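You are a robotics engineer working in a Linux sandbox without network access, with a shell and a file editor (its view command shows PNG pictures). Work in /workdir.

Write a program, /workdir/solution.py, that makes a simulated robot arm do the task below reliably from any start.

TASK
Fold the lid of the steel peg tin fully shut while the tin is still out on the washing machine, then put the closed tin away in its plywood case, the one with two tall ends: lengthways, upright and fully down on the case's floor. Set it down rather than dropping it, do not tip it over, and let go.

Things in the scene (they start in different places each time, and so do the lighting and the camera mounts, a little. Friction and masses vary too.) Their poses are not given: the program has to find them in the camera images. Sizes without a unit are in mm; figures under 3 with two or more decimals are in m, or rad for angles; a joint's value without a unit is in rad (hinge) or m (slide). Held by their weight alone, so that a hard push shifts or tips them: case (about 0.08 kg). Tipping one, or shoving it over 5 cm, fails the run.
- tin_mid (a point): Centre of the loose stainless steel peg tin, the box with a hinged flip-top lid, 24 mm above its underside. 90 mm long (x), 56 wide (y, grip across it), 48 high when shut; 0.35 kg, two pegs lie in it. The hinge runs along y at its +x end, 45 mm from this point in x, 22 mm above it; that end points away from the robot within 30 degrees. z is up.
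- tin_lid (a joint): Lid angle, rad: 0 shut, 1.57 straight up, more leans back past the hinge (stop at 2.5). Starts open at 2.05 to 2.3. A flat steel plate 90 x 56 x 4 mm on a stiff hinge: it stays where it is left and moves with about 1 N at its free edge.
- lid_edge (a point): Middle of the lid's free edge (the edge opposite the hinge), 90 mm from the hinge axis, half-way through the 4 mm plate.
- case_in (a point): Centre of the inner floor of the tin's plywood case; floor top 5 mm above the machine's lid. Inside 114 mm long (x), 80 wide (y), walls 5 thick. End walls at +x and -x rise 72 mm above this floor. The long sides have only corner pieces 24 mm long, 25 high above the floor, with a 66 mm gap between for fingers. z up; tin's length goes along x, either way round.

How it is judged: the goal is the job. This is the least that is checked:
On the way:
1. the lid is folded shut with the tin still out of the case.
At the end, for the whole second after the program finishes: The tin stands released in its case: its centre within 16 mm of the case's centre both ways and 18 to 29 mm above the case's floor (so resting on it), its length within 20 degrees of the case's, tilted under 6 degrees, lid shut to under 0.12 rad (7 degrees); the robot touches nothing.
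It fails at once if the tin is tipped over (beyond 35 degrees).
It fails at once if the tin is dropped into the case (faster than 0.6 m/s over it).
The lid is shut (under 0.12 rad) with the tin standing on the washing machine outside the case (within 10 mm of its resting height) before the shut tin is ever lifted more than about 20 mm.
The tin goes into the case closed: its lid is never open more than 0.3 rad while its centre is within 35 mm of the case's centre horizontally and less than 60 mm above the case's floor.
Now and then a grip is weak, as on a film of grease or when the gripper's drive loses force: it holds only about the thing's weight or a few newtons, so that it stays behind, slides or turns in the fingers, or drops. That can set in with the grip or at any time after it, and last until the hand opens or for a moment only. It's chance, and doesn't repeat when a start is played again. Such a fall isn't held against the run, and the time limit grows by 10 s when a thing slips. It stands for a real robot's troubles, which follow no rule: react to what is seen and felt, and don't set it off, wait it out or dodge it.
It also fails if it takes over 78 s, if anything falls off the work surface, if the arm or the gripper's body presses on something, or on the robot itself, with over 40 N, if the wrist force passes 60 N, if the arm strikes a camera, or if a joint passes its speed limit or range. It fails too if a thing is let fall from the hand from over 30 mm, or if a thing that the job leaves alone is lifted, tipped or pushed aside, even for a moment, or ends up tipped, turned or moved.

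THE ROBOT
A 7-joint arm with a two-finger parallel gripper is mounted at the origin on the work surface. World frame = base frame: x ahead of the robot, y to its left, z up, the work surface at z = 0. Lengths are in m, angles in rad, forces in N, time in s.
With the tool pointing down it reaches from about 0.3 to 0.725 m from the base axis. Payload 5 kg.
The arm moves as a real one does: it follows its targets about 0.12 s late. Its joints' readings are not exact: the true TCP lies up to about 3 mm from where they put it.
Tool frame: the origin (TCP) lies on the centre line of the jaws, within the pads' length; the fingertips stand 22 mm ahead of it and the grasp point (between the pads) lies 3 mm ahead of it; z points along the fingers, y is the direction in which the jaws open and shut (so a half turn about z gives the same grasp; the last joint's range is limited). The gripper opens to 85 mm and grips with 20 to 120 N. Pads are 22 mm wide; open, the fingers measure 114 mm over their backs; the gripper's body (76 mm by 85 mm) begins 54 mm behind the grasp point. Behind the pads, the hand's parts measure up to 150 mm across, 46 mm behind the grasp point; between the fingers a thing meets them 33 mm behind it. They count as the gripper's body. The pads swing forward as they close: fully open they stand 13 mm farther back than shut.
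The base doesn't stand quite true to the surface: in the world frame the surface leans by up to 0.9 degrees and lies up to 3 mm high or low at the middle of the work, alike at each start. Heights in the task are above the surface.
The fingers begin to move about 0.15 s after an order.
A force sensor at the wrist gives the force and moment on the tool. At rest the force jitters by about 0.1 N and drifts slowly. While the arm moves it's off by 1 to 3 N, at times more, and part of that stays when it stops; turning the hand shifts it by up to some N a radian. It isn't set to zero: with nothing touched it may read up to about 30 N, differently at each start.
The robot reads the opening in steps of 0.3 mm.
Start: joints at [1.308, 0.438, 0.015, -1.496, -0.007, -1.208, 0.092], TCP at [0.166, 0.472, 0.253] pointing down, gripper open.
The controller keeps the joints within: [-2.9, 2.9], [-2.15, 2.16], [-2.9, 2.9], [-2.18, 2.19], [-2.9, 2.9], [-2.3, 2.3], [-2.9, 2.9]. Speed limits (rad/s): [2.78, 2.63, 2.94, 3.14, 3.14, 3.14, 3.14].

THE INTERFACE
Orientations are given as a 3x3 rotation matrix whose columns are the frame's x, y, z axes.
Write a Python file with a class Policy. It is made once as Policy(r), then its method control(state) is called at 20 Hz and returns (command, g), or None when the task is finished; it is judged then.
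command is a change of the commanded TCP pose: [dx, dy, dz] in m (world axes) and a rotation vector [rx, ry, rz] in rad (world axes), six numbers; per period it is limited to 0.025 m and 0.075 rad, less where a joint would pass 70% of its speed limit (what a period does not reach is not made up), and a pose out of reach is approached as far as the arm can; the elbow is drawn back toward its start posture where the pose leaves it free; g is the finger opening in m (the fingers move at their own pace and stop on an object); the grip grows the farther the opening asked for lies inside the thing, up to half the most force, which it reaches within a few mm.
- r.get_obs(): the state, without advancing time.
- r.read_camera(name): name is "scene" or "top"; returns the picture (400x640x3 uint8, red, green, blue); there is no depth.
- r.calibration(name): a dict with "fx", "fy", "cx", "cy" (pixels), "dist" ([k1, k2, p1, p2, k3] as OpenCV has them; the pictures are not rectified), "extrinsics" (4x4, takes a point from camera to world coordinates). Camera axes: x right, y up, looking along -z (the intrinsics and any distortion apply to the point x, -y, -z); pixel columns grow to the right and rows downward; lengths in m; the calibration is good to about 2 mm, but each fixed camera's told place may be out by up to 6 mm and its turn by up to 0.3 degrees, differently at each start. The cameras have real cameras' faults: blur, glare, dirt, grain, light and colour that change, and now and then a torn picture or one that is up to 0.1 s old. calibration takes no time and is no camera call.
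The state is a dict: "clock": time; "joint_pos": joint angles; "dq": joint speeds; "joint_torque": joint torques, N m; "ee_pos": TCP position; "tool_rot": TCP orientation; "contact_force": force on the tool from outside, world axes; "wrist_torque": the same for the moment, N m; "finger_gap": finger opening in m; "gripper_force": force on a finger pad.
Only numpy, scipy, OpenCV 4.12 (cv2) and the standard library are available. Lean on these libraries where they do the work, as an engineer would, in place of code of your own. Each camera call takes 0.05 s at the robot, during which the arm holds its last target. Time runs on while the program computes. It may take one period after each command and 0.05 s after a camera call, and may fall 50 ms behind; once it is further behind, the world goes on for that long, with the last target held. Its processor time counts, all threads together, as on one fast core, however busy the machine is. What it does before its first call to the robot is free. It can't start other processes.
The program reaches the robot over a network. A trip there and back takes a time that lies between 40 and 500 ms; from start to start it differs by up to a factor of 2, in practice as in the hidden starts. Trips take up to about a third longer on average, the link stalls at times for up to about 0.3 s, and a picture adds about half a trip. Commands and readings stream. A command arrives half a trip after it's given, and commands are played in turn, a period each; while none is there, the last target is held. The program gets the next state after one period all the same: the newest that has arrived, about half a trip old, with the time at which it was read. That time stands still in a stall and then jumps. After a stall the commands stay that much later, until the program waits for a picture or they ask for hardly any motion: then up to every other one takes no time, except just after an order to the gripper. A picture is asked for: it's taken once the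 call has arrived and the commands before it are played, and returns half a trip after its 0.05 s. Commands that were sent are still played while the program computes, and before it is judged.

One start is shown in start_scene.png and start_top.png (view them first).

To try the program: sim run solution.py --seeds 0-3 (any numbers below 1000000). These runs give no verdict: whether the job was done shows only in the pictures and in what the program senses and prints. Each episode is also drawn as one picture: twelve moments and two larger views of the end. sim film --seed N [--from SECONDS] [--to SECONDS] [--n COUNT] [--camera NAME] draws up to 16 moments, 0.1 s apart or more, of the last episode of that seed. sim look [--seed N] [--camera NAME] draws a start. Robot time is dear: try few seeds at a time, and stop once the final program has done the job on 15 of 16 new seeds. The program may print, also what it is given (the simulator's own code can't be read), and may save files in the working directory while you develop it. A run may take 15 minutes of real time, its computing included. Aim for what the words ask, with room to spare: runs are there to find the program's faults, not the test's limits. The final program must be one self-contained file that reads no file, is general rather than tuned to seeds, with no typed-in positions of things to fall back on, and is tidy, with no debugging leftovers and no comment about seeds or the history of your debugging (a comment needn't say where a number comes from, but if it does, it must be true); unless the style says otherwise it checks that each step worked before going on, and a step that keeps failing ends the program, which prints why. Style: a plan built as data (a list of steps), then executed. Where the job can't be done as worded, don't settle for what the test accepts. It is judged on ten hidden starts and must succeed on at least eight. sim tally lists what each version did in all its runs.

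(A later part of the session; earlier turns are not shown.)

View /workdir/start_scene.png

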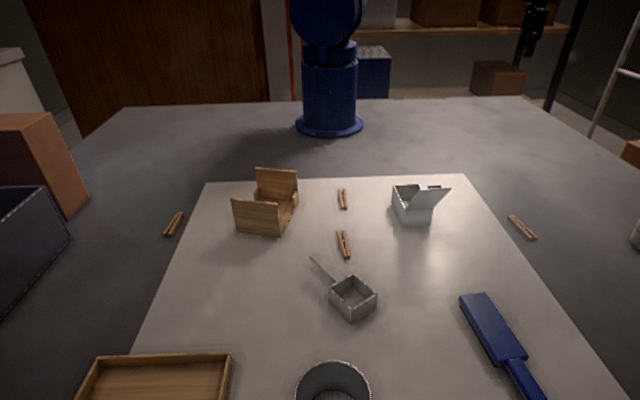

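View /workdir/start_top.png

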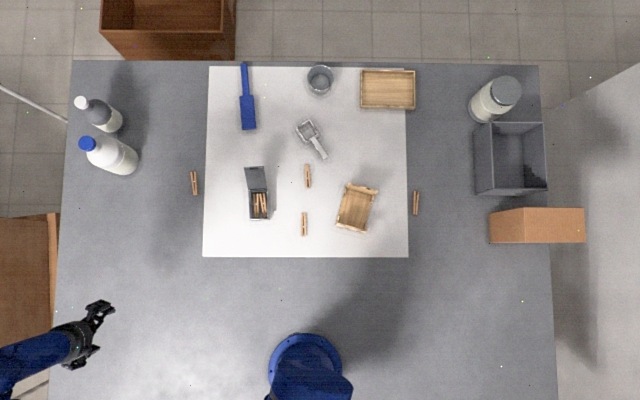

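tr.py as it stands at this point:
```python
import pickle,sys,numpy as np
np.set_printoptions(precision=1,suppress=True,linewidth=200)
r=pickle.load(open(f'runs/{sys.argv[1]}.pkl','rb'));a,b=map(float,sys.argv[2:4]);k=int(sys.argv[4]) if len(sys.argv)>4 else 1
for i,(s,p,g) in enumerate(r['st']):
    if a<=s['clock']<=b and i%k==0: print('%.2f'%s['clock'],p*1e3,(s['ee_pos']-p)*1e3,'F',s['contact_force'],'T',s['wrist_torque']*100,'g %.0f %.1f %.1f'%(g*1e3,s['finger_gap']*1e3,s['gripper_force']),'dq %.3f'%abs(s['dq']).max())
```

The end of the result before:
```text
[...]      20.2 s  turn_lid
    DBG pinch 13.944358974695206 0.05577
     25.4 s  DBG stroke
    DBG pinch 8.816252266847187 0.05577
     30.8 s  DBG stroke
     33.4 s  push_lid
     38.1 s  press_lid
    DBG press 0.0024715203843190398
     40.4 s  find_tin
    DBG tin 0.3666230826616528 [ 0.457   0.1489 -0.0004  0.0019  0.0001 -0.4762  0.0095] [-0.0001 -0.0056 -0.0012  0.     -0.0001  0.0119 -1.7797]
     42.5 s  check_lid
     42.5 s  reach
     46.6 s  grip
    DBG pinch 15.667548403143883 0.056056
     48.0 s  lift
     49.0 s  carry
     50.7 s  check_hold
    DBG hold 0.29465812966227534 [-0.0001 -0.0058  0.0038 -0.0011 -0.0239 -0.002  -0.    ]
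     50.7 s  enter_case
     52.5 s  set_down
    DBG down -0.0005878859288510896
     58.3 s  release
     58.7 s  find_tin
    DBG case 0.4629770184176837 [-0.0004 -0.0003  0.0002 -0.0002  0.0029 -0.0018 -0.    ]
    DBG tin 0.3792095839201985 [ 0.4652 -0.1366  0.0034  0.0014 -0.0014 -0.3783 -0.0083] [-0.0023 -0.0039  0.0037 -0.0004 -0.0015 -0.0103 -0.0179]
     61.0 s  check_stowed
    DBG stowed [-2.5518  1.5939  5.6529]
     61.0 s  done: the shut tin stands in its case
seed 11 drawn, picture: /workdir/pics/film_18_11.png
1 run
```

```bash
cd /workdir; sim film --seed 11 --from 9 --to 39 --n 16; python3 tr.py 3621853 9.5 18.3 3; echo;  python3 tr.py 3621853 24.5 34 3; echo; python3 tr.py 3621853 46.6 49.2 2
```

View /workdir/pics/part_2_11.png

```text
picture: /workdir/pics/part_2_11.png
9.54 [531.4 118.3 104.4] [-0.5  0.2 12.6] F [-5.   4.  -4.4] T [ -9.8 -17.4   4.1] g 85 84.9 0.0 dq 0.199
9.69 [531.4 118.3 102.4] [-0.4  0.2  3.6] F [-5.1  4.  -3.8] T [-10.1 -16.5   3.5] g 85 84.9 0.0 dq 0.105
9.84 [531.4 118.3 102.4] [-0.3  0.3 -0. ] F [-5.2  4.  -3.3] T [-10.  -16.6   2.3] g 85 84.9 0.0 dq 0.075
9.99 [531.4 118.3 102.4] [-0.6  0.2 -1.6] F [-5.2  4.3 -3.4] T [-12.2 -17.2   5. ] g 85 84.9 0.0 dq 0.073
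10.14 [531.4 118.3 102.4] [-1.3  0.2 -2.9] F [-4.9  4.3 -3.3] T [ -9.8 -15.7   3.4] g 85 84.9 0.0 dq 0.067
10.29 [531.4 118.3 102.4] [-0.6  0.2 -1.3] F [-4.7  3.9 -3.3] T [ -9.7 -17.9   2.4] g 64 84.9 0.0 dq 0.064
10.44 [531.4 118.3 102.4] [0.2 0.3 0.4] F [-5.   4.5 -3.4] T [ -9.7 -17.2   4.1] g 64 81.5 0.0 dq 0.059
10.59 [531.4 118.3 102.4] [0.1 0.3 0.4] F [-5.1  4.2 -3.4] T [ -9.8 -16.1   2.2] g 64 64.1 0.0 dq 0.057
10.74 [531.4 118.3 102.4] [0.  0.3 0.4] F [-4.9  4.4 -3.6] T [-10.3 -17.8   4.1] g 62 64.1 0.0 dq 0.053
10.89 [531.4 118.3 102.4] [0.1 0.3 0.5] F [-5.   4.3 -3.2] T [ -4.  -19.4   1.7] g 59 63.2 0.2 dq 0.050
11.04 [531.4 118.3 102.4] [0.2 0.4 0.6] F [-4.8  4.2 -3.2] T [-10.  -17.1   1.5] g 57 60.3 0.0 dq 0.047
11.19 [531.4 118.3 102.4] [0.2 0.3 0.5] F [-4.9  4.4 -3.6] T [ -9.1 -16.1   2.8] g 56 57.5 0.0 dq 0.044
11.34 [531.4 118.3 102.4] [0.3 0.3 0.7] F [-4.8  4.3 -2.4] T [ 10.  -21.5  -1.7] g 56 55.8 15.6 dq 0.043
11.49 [531.4 118.3 102.4] [0.3 0.3 0.6] F [-4.2  4.2 -1.5] T [ 15.  -22.9  -2.8] g 56 55.8 15.9 dq 0.038
11.64 [531.4 118.3 102.7] [0.3 0.3 0.4] F [-4.1  4.2 -1.1] T [ 20.3 -24.6  -3.8] g 56 55.8 16.0 dq 0.035
11.79 [530.7 118.6 103.8] [ 1.1 -0.  -0.8] F [-4.1  4.  -0.7] T [ 15.5 -16.9  -0.7] g 56 55.8 15.9 dq 0.036
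11.94 [529.1 119.4 105.6] [ 2.3 -1.3 -2.5] F [-5.1  4.7 -3.7] T [  9.1 -15.1  -0.7] g 56 55.8 15.6 dq 0.175
12.09 [526.7 120.6 107.9] [ 3.2 -0.  -3.2] F [-4.9  4.3 -4.2] T [-19.8 -17.6   5.7] g 56 55.8 14.9 dq 0.308
12.24 [523.6 122.2 110.5] [ 4.  -0.2 -2.9] F [-5.2  4.4 -5.1] T [ -7.8 -14.3   2.2] g 56 55.8 15.2 dq 0.422
12.39 [519.9 124.1 113.1] [ 4.7 -0.6 -2.9] F [-5.5  4.1 -5. ] T [-10.1  -5.7   4.3] g 56 55.8 15.1 dq 0.516
12.54 [515.7 126.2 115.5] [ 5.3 -0.9 -2.6] F [-6.   3.9 -4.1] T [-8.   0.2  3.2] g 56 55.8 15.1 dq 0.587
12.69 [511.3 128.5 117.6] [ 5.6 -1.1 -2. ] F [-5.8  4.1 -5.5] T [-3.1  4.7  0.1] g 56 55.8 15.1 dq 0.619
12.84 [506.9 130.7 119.2] [ 5.5 -1.  -1.3] F [-6.1  5.3 -5.4] T [ 0.  10.6  3.4] g 56 55.8 15.1 dq 0.623
12.99 [502.8 132.8 120.4] [ 5.  -0.6 -0.6] F [-6.4  4.3 -4.9] T [ 2.1 12.4  2. ] g 56 55.8 15.1 dq 0.590
13.14 [499.2 134.6 121.2] [ 4.3 -0.2 -0. ] F [-6.3  4.6 -4.8] T [ 8.7 10.2  1.7] g 56 55.8 15.2 dq 0.531
13.29 [496.4 136.  121.6] [3.1 0.4 0.3] F [-6.3  4.7 -4.7] T [ 5.3 12.5  2.9] g 56 55.8 15.2 dq 0.488
13.44 [494.5 137.  121.8] [1.8 1.2 0.9] F [-6.3  4.7 -5.7] T [-0.4 29.3  4.7] g 56 55.8 14.9 dq 0.402
13.59 [493.6 137.4 121.9] [0.9 2.4 2.9] F [-7.4  4.9 -5.4] T [ 9.3 37.9  4.1] g 56 55.8 14.9 dq 0.274
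13.74 [493.6 137.5 121.9] [1.  2.6 4.3] F [-6.4  5.1 -5.2] T [19.2 26.4  3.2] g 56 55.8 15.3 dq 0.102
13.89 [493.6 137.5 121.9] [0.6 1.4 1.9] F [-5.8  5.3 -5.3] T [ 8.2 21.1  4. ] g 56 55.8 15.2 dq 0.033
14.04 [493.6 137.5 121.9] [0.3 1.  0.7] F [-6.1  5.3 -5.1] T [ 9.7 20.9  3.9] g 56 55.8 15.2 dq 0.004
14.19 [493.6 137.5 121.9] [0.3 1.1 0.7] F [-6.3  5.1 -5.3] T [11.1 23.8  5.4] g 74 55.8 15.2 dq 0.001
14.34 [493.6 137.5 121.9] [0.4 1.  0.7] F [-6.6  5.3 -3.9] T [ 6.3 17.3  4.1] g 74 66.4 0.0 dq 0.002
14.49 [493.6 137.5 121.8] [0.5 0.6 0.9] F [-6.6  4.7 -4. ] T [ 5.1 16.4  4. ] g 74 74.1 0.0 dq 0.013
14.64 [493.6 137.5 121.5] [ 0.5 -0.4  1.2] F [-6.6  6.1 -3.9] T [10.8 18.4  5.9] g 74 74.1 0.0 dq 0.045
14.79 [493.6 137.5 120.9] [-4.  -6.4 -2.4] F [-6.9  4.8 -4. ] T [ 2.5 18.8  4.5] g 74 74.1 0.0 dq 0.510
14.94 [493.6 137.5 120. ] [-4.4 -4.3 -4.2] F [-5.9  5.2 -3.1] T [ 6.4 11.3  4. ] g 74 74.1 0.0 dq 0.829
15.09 [493.6 137.5 119. ] [-2.  -3.5  0.3] F [-6.2  5.3 -3.4] T [0.4 3.9 5.9] g 74 74.1 0.0 dq 1.019
15.24 [493.6 137.5 118.1] [ 0.3 -4.3  3.1] F [-6.2  5.2 -4. ] T [-2.4 -2.   3.8] g 74 74.1 0.0 dq 1.085
15.39 [493.6 137.5 117.4] [ 0.6 -5.   1.2] F [-5.9  5.1 -4.1] T [ -7.7 -10.6   4.3] g 74 74.1 0.0 dq 0.980
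15.54 [493.6 137.5 117. ] [ 0.6 -5.2 -1. ] F [-4.9  4.5 -3.8] T [ -9.7 -15.3   2.5] g 74 74.1 0.0 dq 0.727
15.69 [493.6 137.5 116.9] [ 0.6 -4.9 -2.9] F [-4.5  4.  -3.3] T [-11.9 -20.4   3.2] g 74 74.1 0.0 dq 0.365
15.84 [493.6 137.5 116.9] [-0.4 -3.5 -2.8] F [-5.1  4.  -2.9] T [-11.8 -20.4   1.9] g 74 74.1 0.0 dq 0.078
15.99 [493.6 137.5 116.9] [-1.4 -1.4 -1.8] F [-4.8  3.9 -3.6] T [-11.8 -19.5   2.2] g 74 74.1 0.0 dq 0.029
16.14 [493.6 137.5 116.9] [-1.2  0.6 -1.4] F [-4.8  3.9 -3.5] T [-11.  -18.7   1.8] g 74 74.1 0.0 dq 0.027
16.29 [493.6 137.5 116.9] [-0.9  0.8 -1.3] F [-4.7  4.  -3.3] T [-11.8 -22.6   2.7] g 64 74.1 0.0 dq 0.018
16.44 [493.6 137.5 116.9] [-0.5  0.8 -0.6] F [-5.1  4.3 -3.4] T [-12.8 -19.6   2.9] g 64 74.1 0.0 dq 0.018
16.59 [493.6 137.5 116.9] [0.1 1.3 0.6] F [-4.9  4.  -3.5] T [-12.  -18.4   2.5] g 64 64.1 0.0 dq 0.013
16.74 [493.6 137.5 116.9] [0.5 1.  0.9] F [-5.1  4.1 -3.3] T [-13.7 -19.4   3.3] g 61 64.1 0.0 dq 0.018
16.89 [493.6 137.5 116.9] [0.8 0.7 0.9] F [-4.9  4.2 -3.4] T [-11.5 -21.4   3.3] g 58 62.3 0.0 dq 0.010
17.04 [493.6 137.5 116.9] [1.1 0.6 1. ] F [-5.1  4.1 -3.8] T [-12.8 -20.7   3.9] g 56 59.5 0.0 dq 0.011
17.19 [493.6 137.5 116.9] [1.3 0.5 1.2] F [-4.8  3.7 -3.5] T [-13.6 -20.    4.4] g 56 56.6 0.1 dq 0.009
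17.34 [493.6 137.5 116.9] [1.4 0.5 1.3] F [-4.   3.9 -0.9] T [ -1.  -24.3  -1.4] g 56 55.8 7.4 dq 0.015
17.49 [493.6 137.5 116.9] [0.8 0.5 1.2] F [-3.5  4.3  2.1] T [ 12.3 -18.4  -5.1] g 56 55.8 7.4 dq 0.010
17.64 [494.8 137.2 119.8] [-0.6  0.7 -1.7] F [-3.   4.1  3.3] T [ 17.8 -17.2  -5.8] g 56 55.8 7.4 dq 0.007
17.79 [496.1 137.  122.7] [-2.6  0.6 -4.1] F [-3.8  4.4 -4.7] T [ -7.8 -36.6  -0.8] g 85 55.8 7.4 dq 0.102
17.94 [496.1 137.  122.7] [-2.3  0.1 -1.1] F [-5.3  4.1 -5. ] T [-17.7 -36.1   4.8] g 85 55.8 7.2 dq 0.059
18.09 [496.1 137.  122.7] [-0.4  0.2  0.4] F [-5.   4.1 -3.4] T [-11.2 -20.3   2.1] g 85 73.2 0.0 dq 0.004
18.24 [496.1 137.  123.6] [-0.4  0.2 -0.5] F [-4.8  3.9 -3.6] T [-12.6 -20.1   3.9] g 85 84.9 0.0 dq 0.007

24.55 [510.5 125.8 114.7] [-0.4  0.2 -0.9] F [-5.5  4.4 -3.4] T [-10.7 -13.5   4. ] g 63 64.1 0.0 dq 0.013
24.70 [510.5 125.8 114.7] [-0.5  0.3 -1. ] F [-5.6  4.3 -3.3] T [ -7.8 -13.    3.1] g 60 64.1 0.0 dq 0.010
24.85 [510.5 125.8 114.7] [-0.5  0.3 -1. ] F [-5.7  4.1 -3.7] T [ -7.7 -13.5   3.7] g 57 61.2 0.0 dq 0.013
25.00 [510.5 125.8 114.7] [-0.   0.3  0.1] F [-5.7  4.3 -3.4] T [ -7.5 -12.5   3.2] g 56 58.6 0.0 dq 0.014
25.15 [510.5 125.8 114.7] [0.2 0.3 0.7] F [-4.4  4.3  1.1] T [ 25.8 -19.2  -3.2] g 56 55.8 12.0 dq 0.010
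25.30 [510.5 125.8 114.7] [0.3 0.4 0.7] F [-5.9  4.4 -2.2] T [ 6.7 -3.3  5.9] g 56 55.8 12.6 dq 0.010
25.45 [510.5 125.8 114.7] [0.2 0.3 0.6] F [-3.8  4.5  6.9] T [ 45.4 -10.9  -5.2] g 56 55.8 13.9 dq 0.009
25.60 [510.2 126.  115.3] [0.6 0.1 0. ] F [-5.   4.6  1. ] T [28.1 -6.9 -0.2] g 56 55.8 13.3 dq 0.009
25.75 [509.2 126.5 116.1] [ 1.6 -0.5 -0.8] F [-5.5  5.5 -0.6] T [31.8 -3.  -0. ] g 56 55.8 13.0 dq 0.077
25.90 [507.6 127.4 117. ] [ 2.5 -0.4 -1.4] F [-5.5  3.8 -4.7] T [-26.1 -13.7   8.2] g 56 55.8 12.1 dq 0.168
26.05 [505.4 128.5 118. ] [ 2.8  0.2 -1.1] F [-5.4  4.6 -4.9] T [ -1.4 -14.4  -1.4] g 56 55.8 12.5 dq 0.251
26.20 [502.8 129.9 118.8] [ 3.3 -1.2 -0.4] F [-4.9  4.3 -5. ] T [-2.1 -8.   0.7] g 56 55.8 12.5 dq 0.320
26.35 [499.9 131.5 119.5] [ 3.5 -1.  -0.2] F [-5.3  4.4 -5.1] T [-11.8   2.1   6.2] g 56 55.8 12.2 dq 0.369
26.50 [496.8 133.1 120. ] [ 3.7 -1.   0.1] F [-5.1  4.7 -4.3] T [-6.2  5.   4. ] g 56 55.8 12.2 dq 0.405
26.65 [493.8 134.7 120.3] [ 3.7 -1.1  0.5] F [-5.8  4.2 -4.4] T [-2.2  7.1  3.4] g 56 55.8 12.2 dq 0.412
26.80 [490.9 136.2 120.4] [ 3.3 -0.9  0.9] F [-5.8  4.7 -4.7] T [-0.4 12.3  2.9] g 56 55.8 12.2 dq 0.401
26.95 [488.5 137.5 120.3] [ 2.9 -0.6  1.2] F [-6.3  5.  -5.2] T [ 2.1 15.7  4.1] g 56 55.8 12.3 dq 0.367
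27.10 [486.4 138.6 120.2] [ 2.2 -0.2  1.4] F [-5.9  4.7 -5.2] T [ 6.3 15.8  2.1] g 56 55.8 12.3 dq 0.316
27.25 [485.  139.4 120.1] [1.5 0.2 1.4] F [-5.9  4.9 -5.2] T [11.2 15.3  2.1] g 56 55.8 12.3 dq 0.248
27.40 [484.2 139.8 120. ] [0.9 0.2 0.9] F [-6.3  5.2 -5.4] T [13.  15.7  3.1] g 56 55.8 12.4 dq 0.177
27.55 [484.1 139.9 119.9] [0.1 0.4 0.5] F [-6.2  5.1 -5.4] T [10.3 15.3  1.4] g 56 55.8 12.4 dq 0.086
27.70 [484.1 139.9 119.9] [-0.   0.5  0.5] F [-6.5  4.9 -5.3] T [ 5.5 25.3  2.8] g 74 55.8 12.3 dq 0.008
27.85 [484.1 139.9 119.9] [0.2 0.4 0.5] F [-6.5  4.9 -5.5] T [ 5.4 24.1  3.9] g 74 55.8 12.2 dq 0.004
28.00 [484.1 139.9 119.9] [ 0.5 -0.1  0.7] F [-6.4  5.1 -3.7] T [2.3 7.8 5.1] g 74 72.9 0.0 dq 0.008
28.15 [484.1 139.9 119.7] [ 0.5 -0.6  1.1] F [-6.6  4.9 -3.9] T [1.2 7.2 3.1] g 74 74.1 0.0 dq 0.008
28.30 [484.1 139.9 118.7] [-0.9 -1.9  2.1] F [-6.8  5.3 -3.8] T [ 1.3 10.4  3.2] g 74 74.1 0.0 dq 0.370
28.45 [484.1 139.9 117.2] [-1.2 -1.3  6.8] F [-6.3  5.7 -4.3] T [1.7 6.7 5.1] g 74 74.1 0.0 dq 0.823
28.60 [484.1 139.9 115.8] [ 1.5 -0.2  8.4] F [-6.3  4.9 -3.3] T [-0.6 -0.6  1.9] g 74 74.1 0.0 dq 1.038
28.75 [484.1 139.9 115. ] [ 3.3 -2.5  6. ] F [-5.3  4.2 -3.7] T [-7.6 -9.1  3.5] g 74 74.1 0.0 dq 0.852
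28.90 [484.1 139.9 114.9] [ 3.9 -3.5  2.2] F [-4.5  3.5 -3.2] T [-11.1 -17.9   3.1] g 74 74.1 0.0 dq 0.342
29.05 [484.1 139.9 114.9] [ 1.3 -2.7  1.3] F [-5.5  4.8 -3.3] T [ -7.6 -12.1   1.4] g 74 74.1 0.0 dq 0.063
29.20 [484.1 139.9 114.9] [-0.  -1.4  1.7] F [-5.3  4.3 -3.4] T [-10.6 -14.3   3.7] g 74 74.1 0.0 dq 0.026
29.35 [484.1 139.9 114.9] [0.7 0.7 2.3] F [-5.2  4.3 -3.6] T [ -7.9 -14.3   1.5] g 74 74.1 0.0 dq 0.019
29.50 [484.1 139.9 114.9] [0.1 1.4 1.5] F [-5.4  4.1 -3.5] T [ -8.9 -13.4   2.5] g 64 74.1 0.0 dq 0.017
29.65 [484.1 139.9 114.9] [-0.2  1.1  0.5] F [-5.2  4.3 -3.5] T [-11.2 -13.5   0.5] g 64 74.1 0.0 dq 0.016
29.80 [484.1 139.9 114.9] [-0.   0.6  0.5] F [-5.2  4.5 -3.4] T [ -9.7 -14.    1.7] g 64 64.1 0.0 dq 0.010
29.95 [484.1 139.9 114.9] [0.1 0.6 0.5] F [-5.2  4.3 -3.2] T [ -9.3 -13.9   3.3] g 61 64.1 0.0 dq 0.004
30.10 [484.1 139.9 114.9] [0.1 0.8 0.5] F [-5.4  4.3 -3.4] T [ -9.7 -13.6   3. ] g 58 62.3 0.0 dq 0.005
30.25 [484.1 139.9 114.9] [0.1 1.  0.5] F [-5.3  4.2 -3.4] T [ -8.9 -15.8   3.4] g 56 59.5 0.0 dq 0.010
30.40 [484.1 139.9 114.9] [0.2 1.  0.5] F [-5.1  4.2 -3.4] T [-10.  -16.9   3.8] g 56 56.6 0.0 dq 0.004
30.55 [484.1 139.9 114.9] [0.1 1.1 0.5] F [-6.1  3.3  1.3] T [-16.4  17.3  11.5] g 56 55.8 8.7 dq 0.003
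30.70 [484.1 139.9 114.9] [0.3 0.9 0.4] F [-6.6  4.4  2.9] T [10.6 29.3  4.5] g 56 55.8 8.8 dq 0.006
30.85 [483.9 139.9 115.3] [0.4 0.8 0.1] F [-6.8  4.5  3.5] T [14.5 33.6  7.1] g 56 55.8 8.8 dq 0.017
31.00 [483.1 140.4 115.7] [ 1.3  0.4 -0.3] F [-6.4  5.4  3.8] T [36.  25.9  3.9] g 56 55.8 8.9 dq 0.024
31.15 [481.7 141.1 115.9] [ 1.5 -0.5 -1.2] F [-7.   6.  14.4] T [57.7 71.3  0.7] g 56 55.8 9.4 dq 0.121
31.30 [479.7 142.2 115.8] [ 1.4  0.6 -2.2] F [-6.1  2.8  4.6] T [-23.2  23.4  12. ] g 56 55.8 8.8 dq 0.241
31.45 [477.3 143.4 115.5] [ 2.7 -0.1 -2.2] F [-4.9  4.4 -4.9] T [ -8.2 -14.8   1.6] g 56 55.8 8.9 dq 0.340
31.60 [474.6 144.9 114.9] [ 2.4 -0.9 -0.9] F [-6.   4.5 -4.7] T [-3.1  0.5  1. ] g 56 55.8 9.0 dq 0.353
31.75 [471.8 146.4 114.1] [ 2.7 -0.5 -0.4] F [-5.8  4.5 -4.3] T [-12.5   3.6   6.3] g 56 55.8 9.0 dq 0.396
31.90 [469.1 147.8 113.1] [ 2.6 -0.4 -0.3] F [-5.9  4.4 -5.1] T [-0.9  0.2  0.9] g 56 55.8 9.0 dq 0.415
32.05 [466.5 149.2 111.9] [ 2.3 -0.3 -0. ] F [-5.8  5.  -4.7] T [ 6.4  5.5 -0.5] g 56 55.8 9.0 dq 0.411
32.20 [464.2 150.4 110.7] [ 1.9 -0.   0. ] F [-6.3  4.6 -4.7] T [6.8 7.3 1.4] g 56 55.8 9.0 dq 0.385
32.35 [462.3 151.4 109.6] [ 1.4  0.3 -0. ] F [-5.9  4.7 -5.3] T [9.4 8.7 1.7] g 56 55.8 9.0 dq 0.338
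32.50 [460.9 152.2 108.7] [ 0.8  0.6 -0.4] F [-6.5  4.9 -5.5] T [ 5.3 19.8  4.3] g 56 55.8 9.0 dq 0.298
32.65 [460.1 152.6 108.2] [ 0.4  0.1 -0. ] F [-6.1  4.7 -5.4] T [ 9.5 21.7  2. ] g 56 55.8 9.0 dq 0.226
32.80 [459.8 152.8 108. ] [0.1 0.2 0.5] F [-6.6  4.9 -5.1] T [ 3.1 27.6  4.6] g 56 55.8 9.0 dq 0.128
32.95 [459.8 152.8 108. ] [-0.2  0.7  0.4] F [-6.5  4.6 -5.4] T [ 0.8 28.6  6. ] g 56 55.8 9.0 dq 0.030
33.10 [459.8 152.8 108. ] [0.2 0.6 0.5] F [-6.6  5.  -5.4] T [ 7.9 25.8  4.5] g 74 55.8 9.0 dq 0.004
33.25 [459.8 152.8 108. ] [ 0.5 -0.1  0.6] F [-6.2  4.7 -3.6] T [2.8 7.8 3. ] g 74 66.4 0.0 dq 0.011
33.40 [459.8 152.8 108.9] [ 0.6 -0.5 -0.1] F [-6.2  4.9 -3.9] T [1.2 8.5 3.2] g 74 74.1 0.0 dq 0.014
33.55 [459.8 152.8 122.4] [  0.5  -0.1 -13.4] F [-6.4  4.7 -4.1] T [1.9 8.5 1.8] g 74 74.1 0.0 dq 0.015
33.70 [459.8 152.8 145.5] [ -2.5  -1.6 -29.2] F [-7.5  4.7 -6.1] T [-0.  11.   3.8] g 74 74.1 0.0 dq 0.340
33.85 [459.8 152.8 166.6] [ -0.6  -0.5 -27. ] F [-6.2  4.1 -3.3] T [2.7 7.  2.7] g 74 74.1 0.0 dq 0.404
34.00 [459.8 152.8 175. ] [  0.4   0.2 -11.9] F [-6.2  4.9 -3.2] T [2.5 9.  3. ] g 74 74.1 0.0 dq 0.311

46.67 [457.  148.8  29.6] [0.1 0.3 0.3] F [-5.9  4.5 -3.3] T [-1.6  3.2  4.1] g 64 84.9 0.0 dq 0.003
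46.77 [457.  148.8  29.6] [0.  0.4 0.3] F [-6.   4.5 -3.4] T [-0.5  2.8  3.2] g 64 84.9 0.0 dq 0.002
46.87 [457.  148.8  29.6] [0.  0.4 0.3] F [-6.2  4.5 -3.6] T [-1.5  0.7  4. ] g 64 74.9 0.0 dq 0.004
46.97 [457.  148.8  29.6] [0.1 0.5 0.3] F [-5.9  4.7 -3.6] T [-2.4 -1.1  3.4] g 64 64.1 0.0 dq 0.004
47.07 [457.  148.8  29.6] [0.  0.5 0.3] F [-6.1  4.4 -3.6] T [-1.  -0.4  2. ] g 63 64.1 0.0 dq 0.003
47.17 [457.  148.8  29.6] [0.  0.5 0.3] F [-6.   4.6 -3.6] T [-2.2  0.7  3. ] g 61 64.1 0.0 dq 0.002
47.27 [457.  148.8  29.6] [0.  0.6 0.3] F [-6.1  4.5 -3.5] T [-0.3  2.1  3.4] g 59 63.2 0.0 dq 0.002
47.37 [457.  148.8  29.6] [0.  0.6 0.3] F [-6.4  4.7 -2.7] T [ 9.7 -2.4  3.9] g 57 61.2 0.4 dq 0.004
47.47 [457.  148.8  29.6] [-0.   0.6  0.3] F [-6.2  5.3 -2.6] T [19.2 -4.7  4.3] g 56 59.5 0.6 dq 0.004
47.57 [457.  148.8  29.6] [-0.   0.6  0.3] F [-6.7  4.5 -3.2] T [ 8.1 -0.5  3. ] g 56 57.5 0.3 dq 0.005
47.67 [457.  148.8  29.6] [0.  0.7 0.3] F [-8.8  4.5 11.7] T [30.2 35.2  7. ] g 56 56.1 15.0 dq 0.003
47.77 [457.  148.8  29.6] [0.1 0.6 0.3] F [-8.7  4.2 14.3] T [25.8 29.6  6. ] g 56 56.1 15.7 dq 0.001
47.87 [457.  148.8  29.6] [0.  0.6 0.3] F [-8.7  4.3 14.2] T [30.3 28.4  6.2] g 56 56.1 15.7 dq 0.001
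47.97 [457.  148.8  29.6] [0.  0.6 0.4] F [-8.8  4.1 14.2] T [28.7 27.2  6. ] g 56 56.1 15.7 dq 0.002
48.07 [457.  148.8  32.1] [ 0.   0.6 -2.1] F [-8.9  4.2 14.1] T [30.1 29.5  5.4] g 56 56.1 15.7 dq 0.001
48.17 [457.  148.8  39. ] [ 0.   0.6 -9. ] F [-8.7  4.3 14.1] T [29.3 29.8  5.1] g 56 56.1 15.7 dq 0.002
48.27 [457.  148.8  49.3] [ -0.1   0.7 -19. ] F [-5.6  5.2 -7.7] T [ 3.8 -7.2  4. ] g 56 55.8 15.5 dq 0.081
48.37 [457.  148.8  61.6] [ -3.7  -0.6 -26.3] F [-6.5  4.8 -6.9] T [-2.4  5.6  4.6] g 56 55.8 15.6 dq 0.252
48.47 [457.  148.8  73.8] [ -4.2  -0.6 -26.6] F [-6.7  4.  -7.3] T [-2.3  4.8  4.9] g 56 55.8 15.6 dq 0.285
48.57 [457.  148.8  84.1] [ -1.    0.3 -21. ] F [-5.5  4.  -7.2] T [-0.2 -0.7  4.2] g 56 55.8 15.6 dq 0.294
48.67 [457.  148.8  91.1] [  0.7   1.  -13.7] F [-6.   4.2 -5. ] T [-2.2  0.8  5.3] g 56 55.8 15.6 dq 0.264
48.77 [457.  148.8  93.5] [ 0.6  1.6 -6.3] F [-5.9  3.5 -6.6] T [-0.3  2.7  5. ] g 56 55.8 15.6 dq 0.193
48.87 [457.  148.8  93.5] [ 0.4  1.8 -0.7] F [-6.5  4.4 -6.7] T [1.8 4.3 4.5] g 56 55.8 15.6 dq 0.093
48.97 [457.  148.8  93.5] [0.3 1.3 0.7] F [-6.2  4.6 -6.9] T [0.  1.8 5.1] g 56 55.8 15.7 dq 0.022
49.07 [457.1 148.2  93.5] [-0.1  1.5  0.8] F [-6.1  4.8 -6.8] T [-2.   1.4  5.2] g 56 55.8 15.7 dq 0.010
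49.17 [458.6 143.   93.5] [-1.6  6.5  0.8] F [-6.   4.6 -6.9] T [0.5 3.  4. ] g 56 55.8 15.7 dq 0.007
```

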